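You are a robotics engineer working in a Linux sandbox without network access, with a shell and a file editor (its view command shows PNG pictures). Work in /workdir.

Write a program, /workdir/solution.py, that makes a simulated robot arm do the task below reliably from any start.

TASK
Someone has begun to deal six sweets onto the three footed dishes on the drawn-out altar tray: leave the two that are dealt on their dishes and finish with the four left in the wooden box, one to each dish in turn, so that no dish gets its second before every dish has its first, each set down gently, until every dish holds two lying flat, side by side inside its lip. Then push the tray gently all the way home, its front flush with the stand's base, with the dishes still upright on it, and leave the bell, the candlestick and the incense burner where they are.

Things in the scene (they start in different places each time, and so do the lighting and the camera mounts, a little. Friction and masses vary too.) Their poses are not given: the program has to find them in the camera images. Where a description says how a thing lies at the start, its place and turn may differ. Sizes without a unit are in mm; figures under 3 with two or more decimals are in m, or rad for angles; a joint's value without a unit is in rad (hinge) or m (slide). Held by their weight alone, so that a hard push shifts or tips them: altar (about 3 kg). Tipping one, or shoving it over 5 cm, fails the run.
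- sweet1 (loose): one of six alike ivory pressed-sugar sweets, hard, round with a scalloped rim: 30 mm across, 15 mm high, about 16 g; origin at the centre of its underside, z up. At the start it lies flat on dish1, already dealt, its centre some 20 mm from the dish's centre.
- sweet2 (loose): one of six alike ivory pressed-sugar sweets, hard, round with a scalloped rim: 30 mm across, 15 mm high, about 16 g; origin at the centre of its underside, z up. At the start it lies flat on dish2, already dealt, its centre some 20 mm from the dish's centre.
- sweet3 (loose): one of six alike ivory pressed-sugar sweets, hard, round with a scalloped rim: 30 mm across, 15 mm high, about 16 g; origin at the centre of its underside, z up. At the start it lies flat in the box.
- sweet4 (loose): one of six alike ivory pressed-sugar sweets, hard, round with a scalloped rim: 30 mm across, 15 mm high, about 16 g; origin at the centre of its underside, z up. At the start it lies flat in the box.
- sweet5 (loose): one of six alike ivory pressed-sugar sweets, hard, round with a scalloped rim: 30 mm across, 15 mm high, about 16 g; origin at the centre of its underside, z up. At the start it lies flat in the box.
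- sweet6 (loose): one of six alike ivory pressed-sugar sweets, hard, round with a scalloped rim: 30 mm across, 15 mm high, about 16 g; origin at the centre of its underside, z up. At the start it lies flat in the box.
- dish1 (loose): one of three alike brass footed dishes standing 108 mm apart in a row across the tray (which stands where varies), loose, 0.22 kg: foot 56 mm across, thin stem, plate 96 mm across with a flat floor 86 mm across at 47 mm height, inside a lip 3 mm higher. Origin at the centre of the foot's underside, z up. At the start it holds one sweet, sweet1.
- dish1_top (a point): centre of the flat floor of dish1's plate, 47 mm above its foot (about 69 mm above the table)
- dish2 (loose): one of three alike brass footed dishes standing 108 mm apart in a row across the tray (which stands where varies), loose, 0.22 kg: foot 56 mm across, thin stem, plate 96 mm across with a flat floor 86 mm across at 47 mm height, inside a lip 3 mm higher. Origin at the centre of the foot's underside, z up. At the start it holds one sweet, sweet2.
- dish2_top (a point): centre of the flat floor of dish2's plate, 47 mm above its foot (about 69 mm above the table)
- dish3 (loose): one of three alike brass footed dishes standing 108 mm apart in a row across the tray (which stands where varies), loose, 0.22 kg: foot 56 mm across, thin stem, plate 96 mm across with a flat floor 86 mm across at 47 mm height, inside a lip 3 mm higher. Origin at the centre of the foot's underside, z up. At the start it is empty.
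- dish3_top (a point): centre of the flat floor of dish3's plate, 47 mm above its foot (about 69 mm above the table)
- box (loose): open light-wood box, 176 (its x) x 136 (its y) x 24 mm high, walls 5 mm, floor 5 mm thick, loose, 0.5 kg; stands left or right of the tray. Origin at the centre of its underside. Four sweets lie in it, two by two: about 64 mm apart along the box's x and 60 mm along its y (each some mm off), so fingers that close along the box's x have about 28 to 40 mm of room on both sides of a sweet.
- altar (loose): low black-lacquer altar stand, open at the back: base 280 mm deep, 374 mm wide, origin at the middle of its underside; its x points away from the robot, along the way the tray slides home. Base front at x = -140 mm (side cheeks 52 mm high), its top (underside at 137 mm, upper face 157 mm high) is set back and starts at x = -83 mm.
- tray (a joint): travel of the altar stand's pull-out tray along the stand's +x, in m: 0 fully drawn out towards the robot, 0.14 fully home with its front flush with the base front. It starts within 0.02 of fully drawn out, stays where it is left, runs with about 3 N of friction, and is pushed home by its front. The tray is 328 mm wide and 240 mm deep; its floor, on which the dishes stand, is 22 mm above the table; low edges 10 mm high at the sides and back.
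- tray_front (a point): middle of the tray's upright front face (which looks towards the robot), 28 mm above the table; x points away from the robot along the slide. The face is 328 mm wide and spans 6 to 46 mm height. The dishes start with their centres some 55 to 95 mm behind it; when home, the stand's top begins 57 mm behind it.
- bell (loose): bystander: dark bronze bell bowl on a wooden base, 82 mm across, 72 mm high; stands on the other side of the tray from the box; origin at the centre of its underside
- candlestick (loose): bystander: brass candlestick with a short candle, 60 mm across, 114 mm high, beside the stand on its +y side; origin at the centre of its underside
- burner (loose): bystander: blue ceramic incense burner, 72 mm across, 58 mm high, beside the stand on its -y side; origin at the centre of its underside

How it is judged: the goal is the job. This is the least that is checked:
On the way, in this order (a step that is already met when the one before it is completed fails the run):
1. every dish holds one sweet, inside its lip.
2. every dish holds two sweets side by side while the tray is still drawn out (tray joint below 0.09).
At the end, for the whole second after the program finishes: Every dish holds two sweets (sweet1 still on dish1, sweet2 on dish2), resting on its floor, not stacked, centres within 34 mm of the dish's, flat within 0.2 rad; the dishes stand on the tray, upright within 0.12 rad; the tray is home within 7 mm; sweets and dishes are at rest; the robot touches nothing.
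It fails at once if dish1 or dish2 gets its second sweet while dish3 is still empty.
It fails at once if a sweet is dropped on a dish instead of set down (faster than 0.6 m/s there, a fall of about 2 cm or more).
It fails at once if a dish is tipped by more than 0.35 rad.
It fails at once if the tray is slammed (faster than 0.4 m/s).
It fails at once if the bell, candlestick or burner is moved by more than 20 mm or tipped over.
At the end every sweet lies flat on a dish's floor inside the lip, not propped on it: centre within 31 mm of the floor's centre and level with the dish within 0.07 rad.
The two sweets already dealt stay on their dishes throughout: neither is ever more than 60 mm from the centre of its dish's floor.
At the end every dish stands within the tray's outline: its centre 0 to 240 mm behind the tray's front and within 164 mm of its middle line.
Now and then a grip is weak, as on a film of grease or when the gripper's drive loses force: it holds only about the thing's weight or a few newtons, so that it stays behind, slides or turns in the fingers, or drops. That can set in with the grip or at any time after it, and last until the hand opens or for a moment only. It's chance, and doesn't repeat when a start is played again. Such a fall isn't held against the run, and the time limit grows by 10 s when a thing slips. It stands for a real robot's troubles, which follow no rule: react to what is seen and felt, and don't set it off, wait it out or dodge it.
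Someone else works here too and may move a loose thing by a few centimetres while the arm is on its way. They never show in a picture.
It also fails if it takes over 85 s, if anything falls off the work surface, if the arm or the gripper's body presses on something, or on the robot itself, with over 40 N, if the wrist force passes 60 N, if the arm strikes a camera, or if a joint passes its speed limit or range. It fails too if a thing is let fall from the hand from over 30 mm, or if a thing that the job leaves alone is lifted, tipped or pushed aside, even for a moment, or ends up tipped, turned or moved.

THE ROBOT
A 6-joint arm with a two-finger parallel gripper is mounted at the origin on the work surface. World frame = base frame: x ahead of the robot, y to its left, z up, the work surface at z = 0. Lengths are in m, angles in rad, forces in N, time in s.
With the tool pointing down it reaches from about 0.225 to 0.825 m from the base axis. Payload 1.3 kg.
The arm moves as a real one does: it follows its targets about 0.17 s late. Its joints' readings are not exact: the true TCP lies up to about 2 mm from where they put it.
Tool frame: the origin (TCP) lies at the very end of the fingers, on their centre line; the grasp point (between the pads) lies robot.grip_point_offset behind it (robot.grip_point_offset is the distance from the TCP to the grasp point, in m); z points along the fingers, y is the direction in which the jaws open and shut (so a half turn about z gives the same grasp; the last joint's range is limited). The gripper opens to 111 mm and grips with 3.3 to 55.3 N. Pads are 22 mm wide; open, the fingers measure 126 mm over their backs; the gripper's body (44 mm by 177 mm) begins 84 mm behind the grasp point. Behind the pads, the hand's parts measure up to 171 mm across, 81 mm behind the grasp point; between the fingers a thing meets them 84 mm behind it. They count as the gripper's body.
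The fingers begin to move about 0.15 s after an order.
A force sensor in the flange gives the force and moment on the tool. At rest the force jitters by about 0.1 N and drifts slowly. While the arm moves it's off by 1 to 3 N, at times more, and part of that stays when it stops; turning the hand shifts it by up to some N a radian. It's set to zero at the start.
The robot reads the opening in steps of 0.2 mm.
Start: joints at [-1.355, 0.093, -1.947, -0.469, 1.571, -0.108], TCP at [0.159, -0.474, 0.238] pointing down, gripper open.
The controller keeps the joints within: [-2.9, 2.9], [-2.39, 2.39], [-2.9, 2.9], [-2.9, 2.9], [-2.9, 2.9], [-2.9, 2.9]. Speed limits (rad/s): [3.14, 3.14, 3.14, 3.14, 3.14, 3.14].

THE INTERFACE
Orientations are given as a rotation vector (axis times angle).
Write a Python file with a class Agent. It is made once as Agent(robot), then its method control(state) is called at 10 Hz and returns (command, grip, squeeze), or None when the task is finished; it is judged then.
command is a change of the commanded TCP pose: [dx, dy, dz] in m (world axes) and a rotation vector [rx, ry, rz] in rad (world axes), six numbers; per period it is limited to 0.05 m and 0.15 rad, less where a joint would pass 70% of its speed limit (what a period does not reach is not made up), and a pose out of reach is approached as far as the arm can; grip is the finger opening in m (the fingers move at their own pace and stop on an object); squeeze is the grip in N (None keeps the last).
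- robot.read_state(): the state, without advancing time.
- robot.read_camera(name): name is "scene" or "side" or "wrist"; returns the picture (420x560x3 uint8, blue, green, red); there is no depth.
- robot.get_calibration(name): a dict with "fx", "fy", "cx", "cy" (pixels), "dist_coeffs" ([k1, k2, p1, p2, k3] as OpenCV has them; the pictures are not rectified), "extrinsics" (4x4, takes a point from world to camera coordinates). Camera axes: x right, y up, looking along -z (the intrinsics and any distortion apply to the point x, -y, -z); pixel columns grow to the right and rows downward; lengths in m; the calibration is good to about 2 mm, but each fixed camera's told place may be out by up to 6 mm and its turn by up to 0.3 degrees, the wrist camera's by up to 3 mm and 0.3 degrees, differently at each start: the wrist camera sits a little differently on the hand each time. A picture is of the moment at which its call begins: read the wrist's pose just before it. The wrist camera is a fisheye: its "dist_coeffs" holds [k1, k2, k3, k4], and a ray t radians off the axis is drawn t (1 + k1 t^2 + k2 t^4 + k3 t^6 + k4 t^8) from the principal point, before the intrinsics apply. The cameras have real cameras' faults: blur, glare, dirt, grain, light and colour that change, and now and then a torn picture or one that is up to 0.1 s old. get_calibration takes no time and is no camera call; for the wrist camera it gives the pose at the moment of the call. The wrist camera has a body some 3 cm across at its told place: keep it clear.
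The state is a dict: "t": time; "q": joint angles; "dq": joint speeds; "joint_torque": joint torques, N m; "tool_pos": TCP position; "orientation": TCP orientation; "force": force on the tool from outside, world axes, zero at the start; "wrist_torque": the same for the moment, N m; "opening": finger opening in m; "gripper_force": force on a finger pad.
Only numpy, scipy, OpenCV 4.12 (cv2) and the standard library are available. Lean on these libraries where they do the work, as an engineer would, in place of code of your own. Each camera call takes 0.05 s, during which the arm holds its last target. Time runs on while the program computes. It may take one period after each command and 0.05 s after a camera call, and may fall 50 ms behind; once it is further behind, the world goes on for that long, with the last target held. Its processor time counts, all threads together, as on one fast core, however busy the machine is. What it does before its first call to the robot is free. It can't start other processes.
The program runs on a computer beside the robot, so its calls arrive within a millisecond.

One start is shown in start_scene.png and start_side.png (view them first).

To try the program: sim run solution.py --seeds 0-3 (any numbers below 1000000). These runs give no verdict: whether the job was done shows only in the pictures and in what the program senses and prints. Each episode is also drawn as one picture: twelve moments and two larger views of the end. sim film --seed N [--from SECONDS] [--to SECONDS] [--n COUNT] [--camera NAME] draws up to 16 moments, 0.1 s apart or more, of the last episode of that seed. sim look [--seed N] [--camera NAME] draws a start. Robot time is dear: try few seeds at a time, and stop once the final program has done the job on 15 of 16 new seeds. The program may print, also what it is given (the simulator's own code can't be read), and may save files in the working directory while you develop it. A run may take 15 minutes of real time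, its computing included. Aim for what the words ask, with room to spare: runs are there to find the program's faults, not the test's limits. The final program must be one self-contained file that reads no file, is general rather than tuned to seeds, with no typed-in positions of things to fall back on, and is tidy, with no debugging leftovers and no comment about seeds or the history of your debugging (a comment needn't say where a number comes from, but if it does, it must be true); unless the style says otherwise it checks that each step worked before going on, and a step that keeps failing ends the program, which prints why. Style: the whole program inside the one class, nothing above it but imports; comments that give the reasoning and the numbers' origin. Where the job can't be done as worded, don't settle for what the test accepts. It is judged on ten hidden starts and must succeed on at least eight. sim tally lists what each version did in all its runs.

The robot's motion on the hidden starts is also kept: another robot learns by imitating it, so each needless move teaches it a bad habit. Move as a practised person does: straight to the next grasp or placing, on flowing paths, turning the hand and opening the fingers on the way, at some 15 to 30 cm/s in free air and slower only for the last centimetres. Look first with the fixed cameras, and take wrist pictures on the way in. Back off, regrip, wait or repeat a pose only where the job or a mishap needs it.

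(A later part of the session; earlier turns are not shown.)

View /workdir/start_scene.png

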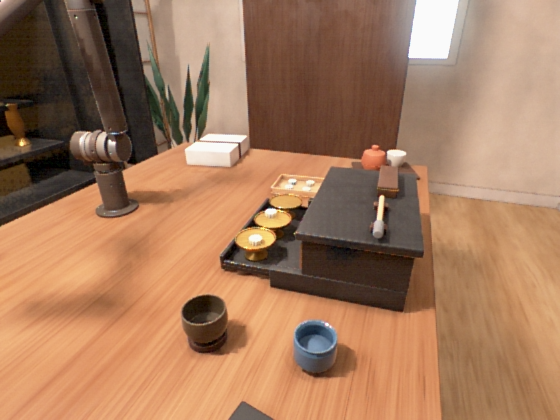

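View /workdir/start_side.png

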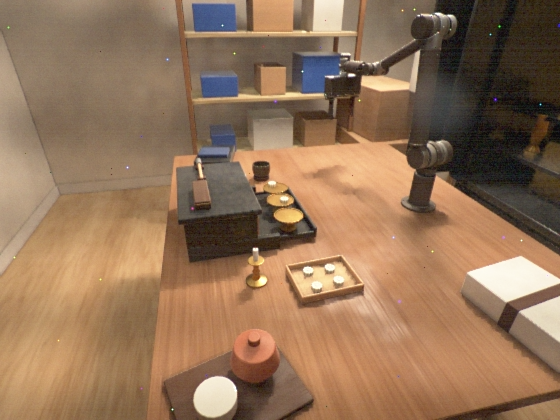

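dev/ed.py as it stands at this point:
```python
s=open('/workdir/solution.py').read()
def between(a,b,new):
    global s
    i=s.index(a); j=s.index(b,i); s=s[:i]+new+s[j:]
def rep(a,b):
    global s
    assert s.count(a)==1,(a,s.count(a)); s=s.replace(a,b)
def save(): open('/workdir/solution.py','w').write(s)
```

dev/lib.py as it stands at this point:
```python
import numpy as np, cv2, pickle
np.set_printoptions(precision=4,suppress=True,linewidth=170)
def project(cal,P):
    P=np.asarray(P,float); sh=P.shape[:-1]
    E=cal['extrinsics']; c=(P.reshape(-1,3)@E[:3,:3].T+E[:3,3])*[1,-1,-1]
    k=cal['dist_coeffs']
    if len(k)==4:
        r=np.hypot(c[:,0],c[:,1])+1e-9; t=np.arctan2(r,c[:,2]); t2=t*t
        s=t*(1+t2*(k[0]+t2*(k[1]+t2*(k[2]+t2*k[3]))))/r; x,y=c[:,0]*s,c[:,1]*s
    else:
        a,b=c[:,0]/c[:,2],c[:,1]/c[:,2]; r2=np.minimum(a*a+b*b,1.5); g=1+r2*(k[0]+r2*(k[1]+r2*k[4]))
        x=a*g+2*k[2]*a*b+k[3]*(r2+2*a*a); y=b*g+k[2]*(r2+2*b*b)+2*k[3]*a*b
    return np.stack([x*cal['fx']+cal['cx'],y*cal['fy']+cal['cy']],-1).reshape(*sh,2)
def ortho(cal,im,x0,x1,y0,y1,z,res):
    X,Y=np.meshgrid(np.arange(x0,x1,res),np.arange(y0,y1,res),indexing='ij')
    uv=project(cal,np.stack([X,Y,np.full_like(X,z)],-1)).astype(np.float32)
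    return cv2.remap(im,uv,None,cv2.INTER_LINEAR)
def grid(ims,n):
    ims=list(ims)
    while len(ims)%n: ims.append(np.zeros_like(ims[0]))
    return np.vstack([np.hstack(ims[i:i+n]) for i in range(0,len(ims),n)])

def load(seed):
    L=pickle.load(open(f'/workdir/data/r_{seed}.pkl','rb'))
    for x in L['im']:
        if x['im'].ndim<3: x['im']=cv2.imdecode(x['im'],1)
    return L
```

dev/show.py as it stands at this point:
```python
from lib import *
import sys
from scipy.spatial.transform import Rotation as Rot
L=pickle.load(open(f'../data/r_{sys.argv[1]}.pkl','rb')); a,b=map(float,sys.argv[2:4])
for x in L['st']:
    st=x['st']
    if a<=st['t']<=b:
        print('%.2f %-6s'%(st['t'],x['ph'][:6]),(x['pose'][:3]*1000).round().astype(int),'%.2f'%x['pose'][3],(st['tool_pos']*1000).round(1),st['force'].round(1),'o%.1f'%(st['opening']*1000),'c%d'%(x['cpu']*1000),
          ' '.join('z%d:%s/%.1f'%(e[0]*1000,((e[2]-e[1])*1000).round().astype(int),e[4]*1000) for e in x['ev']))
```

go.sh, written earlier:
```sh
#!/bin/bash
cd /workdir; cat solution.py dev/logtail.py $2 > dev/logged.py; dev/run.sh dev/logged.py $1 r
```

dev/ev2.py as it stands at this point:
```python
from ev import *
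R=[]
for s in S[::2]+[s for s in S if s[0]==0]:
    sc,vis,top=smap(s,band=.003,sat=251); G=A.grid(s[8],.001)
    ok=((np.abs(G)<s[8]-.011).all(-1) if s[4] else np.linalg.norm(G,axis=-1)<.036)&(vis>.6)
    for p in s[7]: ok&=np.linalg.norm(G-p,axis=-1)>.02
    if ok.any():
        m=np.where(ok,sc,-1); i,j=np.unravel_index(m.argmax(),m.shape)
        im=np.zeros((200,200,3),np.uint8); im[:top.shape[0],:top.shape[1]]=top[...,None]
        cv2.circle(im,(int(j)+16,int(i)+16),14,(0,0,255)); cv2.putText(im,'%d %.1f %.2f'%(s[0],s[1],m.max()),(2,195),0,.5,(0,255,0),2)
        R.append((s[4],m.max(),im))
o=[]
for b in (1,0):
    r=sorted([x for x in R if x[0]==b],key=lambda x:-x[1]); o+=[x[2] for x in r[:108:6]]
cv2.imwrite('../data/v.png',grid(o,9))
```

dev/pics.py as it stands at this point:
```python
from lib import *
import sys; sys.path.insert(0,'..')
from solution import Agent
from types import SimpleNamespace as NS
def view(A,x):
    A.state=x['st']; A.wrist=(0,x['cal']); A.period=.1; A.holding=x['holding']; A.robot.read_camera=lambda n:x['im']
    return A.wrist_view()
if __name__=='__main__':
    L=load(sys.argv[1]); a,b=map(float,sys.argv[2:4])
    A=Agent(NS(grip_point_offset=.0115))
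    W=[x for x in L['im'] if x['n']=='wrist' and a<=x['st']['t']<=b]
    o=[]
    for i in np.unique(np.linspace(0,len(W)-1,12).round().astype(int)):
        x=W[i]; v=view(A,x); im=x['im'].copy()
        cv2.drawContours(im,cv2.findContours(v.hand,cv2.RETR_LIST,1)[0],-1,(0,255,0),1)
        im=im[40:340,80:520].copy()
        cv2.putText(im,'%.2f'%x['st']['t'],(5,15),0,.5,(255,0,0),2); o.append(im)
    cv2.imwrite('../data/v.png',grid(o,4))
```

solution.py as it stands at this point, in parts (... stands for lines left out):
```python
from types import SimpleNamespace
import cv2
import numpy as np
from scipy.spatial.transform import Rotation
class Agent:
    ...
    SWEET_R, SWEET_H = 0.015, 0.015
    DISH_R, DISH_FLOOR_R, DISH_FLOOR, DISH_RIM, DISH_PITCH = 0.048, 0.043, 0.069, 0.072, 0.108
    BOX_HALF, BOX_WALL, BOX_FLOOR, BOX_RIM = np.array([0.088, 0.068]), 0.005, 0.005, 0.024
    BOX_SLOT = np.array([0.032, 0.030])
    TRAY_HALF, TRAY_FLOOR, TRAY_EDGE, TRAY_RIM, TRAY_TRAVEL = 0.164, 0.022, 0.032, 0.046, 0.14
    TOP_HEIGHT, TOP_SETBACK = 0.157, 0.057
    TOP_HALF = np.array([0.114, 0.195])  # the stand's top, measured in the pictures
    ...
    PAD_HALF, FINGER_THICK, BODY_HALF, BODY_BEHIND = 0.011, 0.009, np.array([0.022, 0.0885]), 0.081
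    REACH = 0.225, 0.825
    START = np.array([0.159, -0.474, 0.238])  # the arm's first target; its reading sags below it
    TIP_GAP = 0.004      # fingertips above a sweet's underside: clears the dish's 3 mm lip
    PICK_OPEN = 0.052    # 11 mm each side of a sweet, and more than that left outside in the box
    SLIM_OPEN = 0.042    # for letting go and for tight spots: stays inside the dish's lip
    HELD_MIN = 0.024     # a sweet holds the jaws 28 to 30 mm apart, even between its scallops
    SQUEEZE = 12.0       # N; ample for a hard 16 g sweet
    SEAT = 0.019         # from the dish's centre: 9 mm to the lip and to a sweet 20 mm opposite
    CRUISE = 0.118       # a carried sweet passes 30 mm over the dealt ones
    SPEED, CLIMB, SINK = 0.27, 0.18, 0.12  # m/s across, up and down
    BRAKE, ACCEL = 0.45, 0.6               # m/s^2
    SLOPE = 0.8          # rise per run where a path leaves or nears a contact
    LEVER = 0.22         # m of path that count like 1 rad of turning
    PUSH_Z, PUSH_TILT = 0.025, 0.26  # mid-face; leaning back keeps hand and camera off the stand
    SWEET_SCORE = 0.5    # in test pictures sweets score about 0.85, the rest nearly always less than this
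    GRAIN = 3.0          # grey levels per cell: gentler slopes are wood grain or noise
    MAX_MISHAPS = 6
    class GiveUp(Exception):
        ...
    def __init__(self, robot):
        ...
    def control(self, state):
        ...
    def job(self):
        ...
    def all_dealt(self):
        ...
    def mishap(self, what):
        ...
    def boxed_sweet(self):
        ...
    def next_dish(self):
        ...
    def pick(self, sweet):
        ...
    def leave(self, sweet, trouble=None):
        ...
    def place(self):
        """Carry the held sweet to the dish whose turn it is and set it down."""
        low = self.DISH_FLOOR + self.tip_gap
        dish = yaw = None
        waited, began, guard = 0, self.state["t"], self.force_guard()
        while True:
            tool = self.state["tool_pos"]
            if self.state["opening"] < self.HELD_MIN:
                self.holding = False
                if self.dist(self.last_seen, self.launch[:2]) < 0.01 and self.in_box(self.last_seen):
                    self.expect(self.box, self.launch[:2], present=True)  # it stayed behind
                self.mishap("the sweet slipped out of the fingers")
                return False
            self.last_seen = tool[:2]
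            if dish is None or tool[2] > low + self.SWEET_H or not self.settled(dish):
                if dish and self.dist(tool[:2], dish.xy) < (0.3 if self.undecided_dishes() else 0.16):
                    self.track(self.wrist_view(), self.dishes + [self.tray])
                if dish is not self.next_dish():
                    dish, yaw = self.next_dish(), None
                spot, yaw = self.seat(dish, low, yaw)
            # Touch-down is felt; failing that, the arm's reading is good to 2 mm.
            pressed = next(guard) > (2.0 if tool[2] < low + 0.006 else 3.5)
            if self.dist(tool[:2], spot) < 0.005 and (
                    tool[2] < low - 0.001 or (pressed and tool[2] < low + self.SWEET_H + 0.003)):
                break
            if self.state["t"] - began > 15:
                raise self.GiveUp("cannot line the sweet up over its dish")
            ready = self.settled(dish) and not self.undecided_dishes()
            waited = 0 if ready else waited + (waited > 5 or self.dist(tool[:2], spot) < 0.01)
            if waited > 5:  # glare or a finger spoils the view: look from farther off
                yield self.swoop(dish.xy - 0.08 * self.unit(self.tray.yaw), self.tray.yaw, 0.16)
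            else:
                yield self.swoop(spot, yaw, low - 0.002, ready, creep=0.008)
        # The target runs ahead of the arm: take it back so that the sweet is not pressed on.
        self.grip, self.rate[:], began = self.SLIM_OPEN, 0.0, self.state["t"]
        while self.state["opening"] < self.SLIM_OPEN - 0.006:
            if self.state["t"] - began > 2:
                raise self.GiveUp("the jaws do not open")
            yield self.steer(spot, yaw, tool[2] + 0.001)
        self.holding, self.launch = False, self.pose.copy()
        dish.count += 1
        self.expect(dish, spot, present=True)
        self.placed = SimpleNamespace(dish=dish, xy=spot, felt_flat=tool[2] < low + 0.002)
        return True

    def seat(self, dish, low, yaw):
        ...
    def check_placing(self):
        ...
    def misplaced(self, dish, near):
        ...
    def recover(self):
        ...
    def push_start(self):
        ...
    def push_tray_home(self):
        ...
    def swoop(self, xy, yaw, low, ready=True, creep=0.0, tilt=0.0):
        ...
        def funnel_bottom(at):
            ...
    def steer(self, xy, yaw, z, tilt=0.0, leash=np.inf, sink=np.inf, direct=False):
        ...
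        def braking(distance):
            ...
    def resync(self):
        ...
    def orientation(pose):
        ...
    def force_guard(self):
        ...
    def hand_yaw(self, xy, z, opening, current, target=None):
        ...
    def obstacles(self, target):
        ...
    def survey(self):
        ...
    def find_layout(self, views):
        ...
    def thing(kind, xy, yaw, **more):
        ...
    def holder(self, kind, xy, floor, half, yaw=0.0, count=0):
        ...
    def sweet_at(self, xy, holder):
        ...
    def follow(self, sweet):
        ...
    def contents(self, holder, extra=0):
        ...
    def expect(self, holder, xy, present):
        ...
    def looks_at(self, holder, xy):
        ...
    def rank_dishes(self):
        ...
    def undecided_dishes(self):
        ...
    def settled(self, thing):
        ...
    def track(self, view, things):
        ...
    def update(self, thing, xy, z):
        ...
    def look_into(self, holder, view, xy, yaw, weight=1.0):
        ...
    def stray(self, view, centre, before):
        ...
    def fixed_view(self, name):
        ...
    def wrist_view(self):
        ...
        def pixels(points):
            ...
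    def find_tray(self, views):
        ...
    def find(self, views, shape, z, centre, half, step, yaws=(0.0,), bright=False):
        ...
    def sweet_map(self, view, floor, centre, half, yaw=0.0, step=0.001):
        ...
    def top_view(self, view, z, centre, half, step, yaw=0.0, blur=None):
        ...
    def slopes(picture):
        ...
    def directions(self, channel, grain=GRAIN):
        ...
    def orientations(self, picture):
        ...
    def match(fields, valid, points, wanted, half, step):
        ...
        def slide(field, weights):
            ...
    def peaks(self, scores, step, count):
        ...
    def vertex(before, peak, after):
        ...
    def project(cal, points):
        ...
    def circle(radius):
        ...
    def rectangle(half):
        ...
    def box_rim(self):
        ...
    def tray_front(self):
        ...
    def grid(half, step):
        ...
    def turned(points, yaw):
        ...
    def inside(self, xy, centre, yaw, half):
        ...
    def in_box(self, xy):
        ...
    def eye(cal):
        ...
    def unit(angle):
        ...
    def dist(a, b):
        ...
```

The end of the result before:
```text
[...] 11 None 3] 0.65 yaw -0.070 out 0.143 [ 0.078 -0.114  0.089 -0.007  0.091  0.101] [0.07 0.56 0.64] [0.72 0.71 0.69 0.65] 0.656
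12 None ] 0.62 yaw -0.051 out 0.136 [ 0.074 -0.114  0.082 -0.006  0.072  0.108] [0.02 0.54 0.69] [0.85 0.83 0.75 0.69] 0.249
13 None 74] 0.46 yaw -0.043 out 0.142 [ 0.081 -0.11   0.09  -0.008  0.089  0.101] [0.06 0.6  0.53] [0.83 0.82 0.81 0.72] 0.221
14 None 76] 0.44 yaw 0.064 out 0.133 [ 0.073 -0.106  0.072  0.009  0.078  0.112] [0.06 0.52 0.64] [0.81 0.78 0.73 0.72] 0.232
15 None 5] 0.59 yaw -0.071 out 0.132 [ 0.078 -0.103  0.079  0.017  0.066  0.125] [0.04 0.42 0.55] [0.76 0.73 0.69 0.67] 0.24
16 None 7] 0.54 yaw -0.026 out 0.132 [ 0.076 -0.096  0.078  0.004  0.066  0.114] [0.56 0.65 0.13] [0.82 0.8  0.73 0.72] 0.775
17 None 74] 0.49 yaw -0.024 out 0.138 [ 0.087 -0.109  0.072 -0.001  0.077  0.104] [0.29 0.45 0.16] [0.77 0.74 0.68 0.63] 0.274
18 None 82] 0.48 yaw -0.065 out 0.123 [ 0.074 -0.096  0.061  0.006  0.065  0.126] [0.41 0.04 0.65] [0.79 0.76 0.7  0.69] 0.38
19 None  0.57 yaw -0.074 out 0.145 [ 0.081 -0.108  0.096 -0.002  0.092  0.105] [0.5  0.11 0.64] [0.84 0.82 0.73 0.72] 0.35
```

```bash
cd /workdir/dev; python3 - <<'E'
from ed import *
rep("""            ready = self.settled(dish) and not self.undecided_dishes()
""","""            ready = (self.settled(dish) and not self.undecided_dishes()
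                     and all(self.looks_at(dish, xy) > 0.5 for xy, _ in self.contents(dish)))
""")
save()
E
cat > stat.py <<'E'
from lib import *
import sys
for s in sys.argv[1:]:
    L=pickle.load(open(f'../data/r_{s}.pkl','rb')); T=L['st']; seg=[]
    for x in T:
        if not seg or seg[-1][0]!=x['ph']: seg.append([x['ph'],x['st']['t']])
    d=np.diff([x[1] for x in seg])
    P=np.array([x['pose'] for x in T]); dz=np.diff(P[:,2]); dz=np.sign(dz[np.abs(dz)>.0015]); dy=np.diff(P[:,3]); dy=np.sign(dy[np.abs(dy)>.02])
    print(s,' '.join('%s%.1f'%(a[0][:2],b) for a,b in zip(seg,d)),'| zrev',(np.diff(dz)!=0).sum(),'yawrev',(np.diff(dy)!=0).sum(),'cpu',int(1e3*max(x['cpu'] for x in T[1:-1])),
      'jumps',[(round(x['st']['t'],1),int(e[0]*1e3),int(1e3*np.linalg.norm(e[2]-e[1]))) for x in T for e in x['ev'] if e[4]<0 or np.linalg.norm(e[3]-e[1])>.016])
E
mv stat.py summ.py; ./go.sh 0; ./go.sh 3-4; ./go.sh 9; python3 summ.py 0 3 4 9; python3 show.py 0 3.2 6
```

```text
seed 0: ran (34.05 s, 0.4 s of it while the program computed)
  peaks (forces smoothed over 0.04 s; joint_speed as a share of its limit): {'wrist_N': 12.53, 'joint_speed': 0.38}
  printed:
    Done: two sweets on every dish and the tray is home.
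    FINAL [[([9.0, 21.0], 0.85), ([-4.0, -12.0], 0.7)], [([-6.0, 19.0], 0.8), ([7.0, -18.0], 0.78)], [([-0.0, 20.0], 0.83), ([1.0, -14.0], 0.71)]]
seed 0 drawn, picture: /workdir/pics/film_35_0.png
1 run
seed 3: ran (37.37 s, 0.27 s of it while the program computed)
  peaks (forces smoothed over 0.04 s; joint_speed as a share of its limit): {'wrist_N': 14.45, 'joint_speed': 0.37}
  printed:
    17.1 s: the sweet slipped out of the fingers
    25.1 s: the sweet slipped out of the fingers
    Done: two sweets on every dish and the tray is home.
    FINAL [[([-2.0, -21.0], 0.87), ([3.0, 21.0], 0.78)], [([5.0, -18.0], 0.83), ([-4.0, 19.0], 0.67)], [([17.0, -13.0], 0.89), ([-14.0, 13.0], 0.76)]]
seed 4: ran (34.49 s, 0.44 s of it while the program computed)
  peaks (forces smoothed over 0.04 s; joint_speed as a share of its limit): {'wrist_N': 15.93, 'joint_speed': 0.37}
  printed:
    3.9 s: the sweet slipped out of the fingers
    Done: two sweets on every dish and the tray is home.
    FINAL [[([-7.0, 18.0], 0.85), ([10.0, -16.0], 0.84)], [([-12.0, 15.0], 0.88), ([13.0, -13.0], 0.87)], [([3.0, 18.0], 0.86), ([-1.0, -22.0], 0.86)]]
seed 3 drawn, picture: /workdir/pics/film_37_3.png
seed 4 drawn, picture: /workdir/pics/film_37_4.png
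2 run
seed 9: ran (37.68 s, 0.33 s of it while the program computed)
  peaks (forces smoothed over 0.04 s; joint_speed as a share of its limit): {'wrist_N': 11.35, 'joint_speed': 0.33}
  printed:
    3.8 s: the sweet slipped out of the fingers
    Done: two sweets on every dish and the tray is home.
    FINAL [[([9.0, -16.0], 0.87), ([-10.0, 18.0], 0.77)], [([10.0, 18.0], 0.82), ([-7.0, -17.0], 0.8)], [([11.0, 18.0], 0.8), ([-11.0, -16.0], 0.76)]]
seed 9 drawn, picture: /workdir/pics/film_38_9.png
1 run
0 pi5.5 pl3.0 ch0.8 pi2.3 pl3.3 ch0.5 pi3.0 pl2.8 ch0.8 pi2.2 pl2.7 ch0.8 pu5.2 | zrev 16 yawrev 7 cpu 55 jumps []
3 pi3.2 pl3.2 ch0.5 pi2.8 pl3.1 ch0.5 pi3.4 pl0.4 re0.4 pi1.6 pl2.8 ch0.4 pi2.5 pl0.4 re0.4 pi1.4 pl2.5 ch0.4 pu6.1 | zrev 22 yawrev 7 cpu 108 jumps [(31.0, 46, 24), (31.3, 46, 15)]
4 pi3.5 pl0.4 re0.4 pi1.5 pl2.8 ch0.4 pi2.5 pl3.5 ch0.5 pi3.2 pl3.1 ch0.4 pi2.9 pl2.6 ch0.5 pu4.9 | zrev 18 yawrev 5 cpu 104 jumps []
9 pi3.4 pl0.4 re0.3 pi1.5 pl2.7 ch0.8 pi2.1 pl6.9 ch0.8 pi2.8 pl3.2 ch0.6 pi2.8 pl2.9 ch0.5 pu4.8 | zrev 22 yawrev 4 cpu 97 jumps []
3.27 pick   [423 225 118] 1.29 [395.7 154.3 116.5] [ -7.8 -10.4  -0.5] o52.0 c5 z1:[0 0]/0.8
3.38 pick   [433 250 118] 1.38 [405.4 179.3 116.5] [ -7.8 -11.5  -1.3] o52.0 c4 z1:[0 0]/0.8
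3.48 pick   [443 275 118] 1.47 [415.2 204.4 116.4] [ -6.9 -11.8  -1.5] o52.0 c2 z1:[0 0]/0.8
3.58 pick   [455 308 118] 1.59 [424.9 229.5 116.3] [ -6.6 -12.4  -1.5] o52.0 c45 z1:[0 0]/0.8
3.73 pick   [465 335 104] 1.69 [435.7 265.9 116.2] [ -7.6 -13.3  -1. ] o52.0 c30 z1:[0 0]/0.8
3.88 pick   [472 350  86] 1.76 [448.1 298.2 115.8] [ -5.  -13.2  -0.2] o52.0 c40 z24:[ -1 -11]/4.5 z1:[-2 -7]/0.8
4.03 pick   [475 358  68] 1.80 [456.8 326.7 105.2] [ -4.8 -12.9  -0.3] o52.0 c54 z24:[-1 -4]/3.3 z1:[ 0 -2]/0.8
4.17 pick   [475 358  50] 1.81 [462.3 345.3  87.8] [ -4.4 -14.4  -0.8] o52.0 c52 z24:[ 0 -2]/2.4 z1:[ 0 -1]/0.8
4.33 pick   [475 358  32] 1.81 [466.4 355.7  70.2] [ -5.4 -13.3  -1.4] o52.0 c36 z24:[ 0 -1]/1.7 z1:[0 0]/0.8
4.47 pick   [475 358  15] 1.81 [470.9 358.2  53.7] [ -3.6 -13.   -1.4] o52.0 c37 z24:[0 0]/1.1 z1:[0 0]/0.8
4.62 pick   [475 358   9] 1.81 [474.8 359.9  38.3] [ -3.7 -14.2  -0.9] o52.0 c37 z24:[0 0]/0.9 z1:[0 0]/0.8
4.78 pick   [475 358   9] 1.81 [474.9 359.7  21.3] [ -4.1 -14.6  -1.4] o52.0 c0 
4.88 pick   [475 358   9] 1.81 [475.1 359.7  14.8] [ -3.5 -13.7  -1.2] o52.0 c2 
4.97 pick   [475 358   9] 1.81 [474.5 359.3  11.2] [ -3.9 -13.7  -1.8] o52.0 c0 
5.08 pick   [475 358   9] 1.81 [474.6 359.4  10.5] [ -3.4 -14.   -0.9] o52.0 c0 
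5.17 pick   [475 358   9] 1.81 [474.5 359.2  10.1] [ -4.2 -14.   -0.6] o48.6 c0 
5.28 pick   [475 358   9] 1.81 [474.9 358.5   9.9] [ -3.8 -13.9  -0.7] o34.8 c0 
5.38 pick   [475 358   9] 1.81 [475.1 358.3   9.8] [ -3.6 -13.1  -0.6] o29.4 c0 
5.47 place  [475 358  15] 1.81 [475.1 358.3   9.8] [ -3.8 -13.6  -0.4] o29.4 c3 
5.58 place  [475 358  27] 1.81 [475.1 358.3   9.8] [ -3.5 -13.5  -0.8] o29.4 c4 
5.67 place  [476 354  45] 1.80 [474.3 357.6   9.9] [ -2.2 -13.2  -0.1] o29.4 c2 
5.78 place  [478 345  63] 1.78 [472.1 355.6  15.3] [ -3.7 -13.7  -2.5] o29.4 c4 
5.88 place  [480 331  81] 1.76 [472.3 354.   30.5] [ -3.3 -13.8  -1.7] o29.4 c5 
5.97 place  [484 312  97] 1.72 [473.9 348.2  47.7] [ -3.6 -13.1  -1. ] o29.4 c4
```

```bash
cd /workdir/dev; python3 show.py 9 12.5 18.5 | cut -c1-160; python3 pics.py 9 12.5 18.5; cp ../data/v.png ../data/v2.png; cat > tr.py <<'E'
from pics import *
A=Agent(NS(grip_point_offset=.0115)); o=[]
for seed in (0,1,2,3,4,8,9,10,11):
    L=load(seed); A.tray=L['end']['tray']; R=[]
    if seed==0: pass
    for x in L['im']:
        if x['n']!='wrist': continue
        v=view(A,x); e=A.eye(v.cal)[:2]
        if A.dist(e,A.tray.xy)>.3 or (e-A.tray.xy)@A.unit(A.tray.yaw)<.01: continue
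        xy,sc=A.find_tray([v]); d=(xy-A.tray.xy)@A.unit(A.tray.yaw)
        if sc>.45:
            R.append(d)
            if abs(d)>.007:
                top,val=A.top_view(v,.044,A.tray.xy,(.05,.164),.001,A.tray.yaw); im=(top*(0.5+val[...,None]/2)).astype(np.uint8); im[50+int(d*1e3),::3]=(0,255,0)
                cv2.putText(im,'%d %.1f %.2f'%(seed,x['st']['t'],sc),(2,95),0,.5,(0,0,255),2); o.append(im)
    print(seed,len(R),(np.percentile(R,[0,10,50,90,100])*1e3).round(1),(L['end']['home']-A.tray.xy)@A.unit(A.tray.yaw))
print(len(o)); cv2.imwrite('../data/v.png',grid(o[::max(1,len(o)//25)],5))
E
python3 tr.py
```

View /workdir/data/v2.png

View /workdir/data/v.png

```text
12.51 place  [519   2 118] -1.54 [508.3 -68.  116.4] [ 0.  -2.  -2.3] o29.4 c1 
12.61 place  [523  28 118] -1.56 [511.1 -41.2 116.4] [-0.8 -0.6 -2.2] o29.4 c4 
12.71 place  [527  55 118] -1.57 [513.2 -14.3 116.8] [-1.  -1.1 -2.3] o29.4 c3 
12.81 place  [533  90 118] -1.58 [518.   12.1 118.3] [-1.3 -1.9 -1.7] o29.4 c27 z72:[0 1]/1.4 z72:[ -6 -21]/4.6 z46:[0 0]/4.7
12.96 place  [537 116 118] -1.60 [522.8  51.4 118.5] [-0.1 -1.1 -1. ] o29.4 c29 z72:[-1  2]/1.5 z72:[-2 -6]/3.5 z46:[0 0]/3.6
13.11 place  [539 131 109] -1.60 [527.7  87.8 118.6] [-0.8 -1.6 -1.1] o29.4 c30 z72:[-1  1]/1.6 z72:[-1 -4]/2.9 z46:[1 0]/3.0
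13.26 place  [537 134 102] -1.61 [531.6 116.  118.4] [-0.1 -0.5 -0.9] o29.4 c28 z72:[-1  2]/1.6 z72:[-1 -2]/2.4 z72:[ -8 -16]/3.6 z46:[2 0]/2.5
13.41 place  [533 123 105] -1.60 [533.  132.6 110.8] [-1.2  0.1 -1.7] o29.4 c28 z72:[-1  0]/1.5 z72:[-1 -2]/1.8 z72:[-2 -3]/1.9 z46:[1 0]/1.9
13.56 place  [532 120  97] -1.60 [535.2 135.4 104.5] [-1.2 -0.1 -2.8] o29.4 c40 z72:[-1  0]/1.2 z72:[ 0 -1]/1.1 z72:[ 0 -1]/1.1 z46:[1 0]/1.2
13.71 place  [532 120  97] -1.60 [535.5 128.5 103.4] [-0.6 -1.8 -2.4] o29.4 c41 z72:[-1 -1]/1.1 z72:[ 0 -1]/1.0 z72:[0 0]/1.0 z46:[0 0]/1.1
13.86 place  [532 120  97] -1.60 [533.8 120.5 100.6] [-0.8 -0.7 -1.2] o29.4 c35 z72:[0 0]/1.0 z72:[0 0]/1.0 z72:[0 0]/1.0 z46:[0 0]/1.0
14.01 place  [532 119  97] -1.60 [533.5 116.8  99.6] [-0.8 -0.5 -1.4] o29.4 c29 z72:[0 0]/0.9 z72:[ 0 -1]/0.9 z72:[ 0 -1]/0.9 z46:[0 0]/0.9
14.16 place  [532 119  97] -1.60 [533.2 116.4  99.2] [-0.4 -0.8 -1.2] o29.4 c26 z72:[0 0]/0.9 z72:[0 0]/0.8 z72:[0 0]/0.9 z46:[0 0]/0.9
14.31 place  [532 119 110] -1.60 [532.4 117.6  98. ] [ 0.1 -0.9 -1.7] o29.4 c30 z72:[0 0]/0.9 z72:[0 0]/0.8 z72:[0 0]/0.8 z46:[0 0]/0.9
14.46 place  [529 120 138] -1.54 [532.3 117.3  97.8] [-0.  -1.7 -1.2] o29.4 c29 z72:[0 0]/0.9 z72:[0 0]/0.8 z72:[0 0]/0.8 z46:[0 0]/0.9
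14.61 place  [524 121 154] -1.42 [527.  117.9 101. ] [ 0.3 -1.5 -3.6] o29.4 c29 z72:[0 0]/0.9 z72:[0 1]/0.8 z72:[0 1]/0.9 z46:[-1  0]/0.9
14.76 place  [518 122 160] -1.30 [527.6 119.1 125.8] [-0.  -0.8 -1.5] o29.4 c29 z72:[1 0]/1.0 z72:[ 0 -1]/0.9 z72:[ 0 -1]/1.0 z46:[0 0]/0.9
14.91 place  [513 122 160] -1.18 [523.1 119.8 144.1] [ 0.8 -0.9 -0.9] o29.4 c35 z72:[1 0]/1.1 z72:[0 0]/0.9 z72:[ 0 -1]/1.1 z46:[0 0]/1.0
15.06 place  [508 123 160] -1.06 [519.1 120.8 153.9] [-0.1  1.3 -1.9] o29.4 c38 z72:[1 0]/1.2 z72:[0 0]/1.0 z72:[ 0 -1]/1.1 z46:[0 0]/1.0
15.21 place  [503 124 160] -0.94 [516.3 122.  158.5] [ 0.2  0.2 -1.1] o29.4 c30 z72:[1 0]/1.3 z72:[0 0]/1.0 z72:[ 0 -1]/1.0 z46:[-10  -1]/1.1
15.36 place  [500 124 146] -0.88 [510.2 122.6 158.2] [ 1.1  0.7 -1.6] o29.4 c29 z72:[1 0]/1.3 z72:[0 0]/1.0 z72:[-2  1]/1.1 z46:[-8  0]/1.1
15.51 place  [499 124 133] -0.88 [505.1 123.5 157.6] [ 0.1  0.2 -0.5] o29.4 c33 z72:[1 0]/1.4 z72:[0 0]/1.0 z72:[ 1 -1]/1.1 z46:[-5  0]/1.1
15.66 place  [502 124 120] -0.95 [502.2 124.2 152.1] [ 0.6  1.6 -0.3] o29.4 c31 z72:[0 0]/1.3 z72:[0 0]/1.0 z72:[0 0]/1.0 z46:[-4  0]/1.1
15.81 place  [507 123 118] -1.07 [500.4 124.3 138.7] [-0.5  0.3 -0.9] o29.4 c32 z72:[0 0]/1.2 z72:[0 0]/1.0 z72:[0 0]/0.9 z46:[-3  0]/1.0
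15.96 place  [512 122 118] -1.19 [501.  124.5 124.9] [ 0.1  0.7 -1.2] o29.4 c28 z72:[-1  0]/1.2 z72:[0 0]/0.9 z72:[0 0]/0.9 z46:[-3  0]/1.0
16.11 place  [517 122 118] -1.31 [502.7 124.8 118.1] [-0.1  1.5 -2.1] o29.4 c38 z72:[-1  0]/1.2 z72:[0 0]/0.9 z72:[0 0]/0.9 z46:[-3  0]/1.0
16.26 place  [521 121 115] -1.43 [505.6 124.6 115.6] [-0.3 -0.1 -1. ] o29.4 c29 z72:[-1  0]/1.3 z72:[0 0]/1.0 z72:[0 1]/0.9 z46:[10  1]/1.0
16.41 place  [526 120 106] -1.53 [511.6 124.1 116.1] [-1.3  0.5 -1.1] o29.4 c35 z72:[-1 -1]/1.3 z72:[0 0]/1.0 z72:[0 0]/1.0 z46:[7 0]/1.0
16.56 place  [528 120  98] -1.59 [515.9 123.4 113. ] [-0.4 -1.1 -1.4] o29.4 c43 z72:[-1  0]/1.3 z72:[0 0]/1.0 z72:[1 0]/1.0 z46:[5 0]/1.0
16.71 place  [529 120  85] -1.60 [519.5 122.7 105.3] [-0.2 -1.1 -1.4] o29.4 c32 z72:[0 0]/1.3 z72:[0 0]/0.9 z72:[0 0]/1.0 z46:[3 0]/1.0
16.86 place  [529 120  86] -1.60 [523.  122.3  97.7] [-0.6 -1.  -1.3] o29.4 c30 z72:[0 0]/1.2 z72:[0 0]/0.9 z72:[0 0]/1.0 z46:[2 0]/0.9
17.01 place  [529 120  79] -1.60 [526.8 122.1  88.7] [-0.6 -1.5 -1.9] o29.4 c40 z72:[0 0]/1.0 z72:[0 0]/0.8 z72:[0 0]/0.9 z46:[1 0]/0.9
17.16 place  [529 120  76] -1.60 [529.1 121.2  86.9] [-0.8 -1.7 -1.2] o29.4 c1 
17.26 place  [529 120  73] -1.60 [530.7 120.8  84. ] [-0.8 -1.1 -1.2] o29.4 c0 
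17.36 place  [529 120  72] -1.60 [530.  120.4  79.3] [-0.9 -1.6 -1.3] o29.4 c1 
17.46 place  [529 120  72] -1.60 [529.6 120.1  75.7] [-0.8 -1.   0.3] o29.4 c0 
17.56 place  [529 120  72] -1.60 [529.5 120.1  73.7] [-0.4 -1.3  0.1] o29.4 c1 
17.66 place  [529 120  75] -1.60 [530.  120.1  73.7] [-1.5 -1.1  2.2] o29.4 c0 
17.76 place  [529 120  75] -1.60 [530.1 120.1  73.7] [-1.1 -1.3  2.4] o29.4 c0 
17.86 place  [529 120  75] -1.60 [529.3 120.1  72.9] [-0.4 -1.5 -0.3] o33.0 c0 
17.96 check_ [529 120  81] -1.60 [528.5 120.   72.4] [-0.3 -0.8 -0.4] o40.8 c4 
18.06 check_ [529 120  93] -1.60 [527.4 119.9  71.6] [-0.1 -1.2 -1.3] o41.9 c1 
18.16 check_ [529 114 106] -1.61 [525.7 119.5  73.9] [-0.8 -0.8 -2.2] o41.9 c1 
18.26 check_ [529  92 117] -1.63 [524.6 119.4  82.3] [-0.9 -1.5 -1.5] o41.9 c49 z72:[1 0]/1.0 z72:[0 0]/0.8 z72:[0 0]/0.9 z46:[1 0]/0.9
18.41 check_ [530  57 118] -1.65 [526.4 118.2 100.1] [-0.4 -1.  -2. ] o41.9 c37 z72:[0 0]/1.1 z72:[0 0]/0.8 z72:[0 0]/0.9 z46:[0 0]/0.9
0 45 [-2.9 -0.4  7.3  7.8 10.6] 0.12428994619473807
1 38 [-2.9 -0.9  1.2  8.6  8.9] 0.13608856436574082
2 40 [ 0.1 13.7 15.4 16.  24.5] 0.15077178524959034
3 45 [-9.7  0.8 11.5 24.  24.5] 0.1510920668135819
4 33 [-3.1 -0.7  2.3  5.7  7.1] 0.12532854906359692
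8 50 [-6.4 -0.6  1.2  2.2  5. ] 0.12902319331699977
9 54 [-5.8 -3.8  6.2  7.1  8.1] 0.12943623571369647
10 39 [-1.9 -1.7  4.8  5.6  5.7] 0.13388673594662037
11 42 [-4.7 -2.8  1.4  5.6  6.6] 0.13855190321944885
120
```

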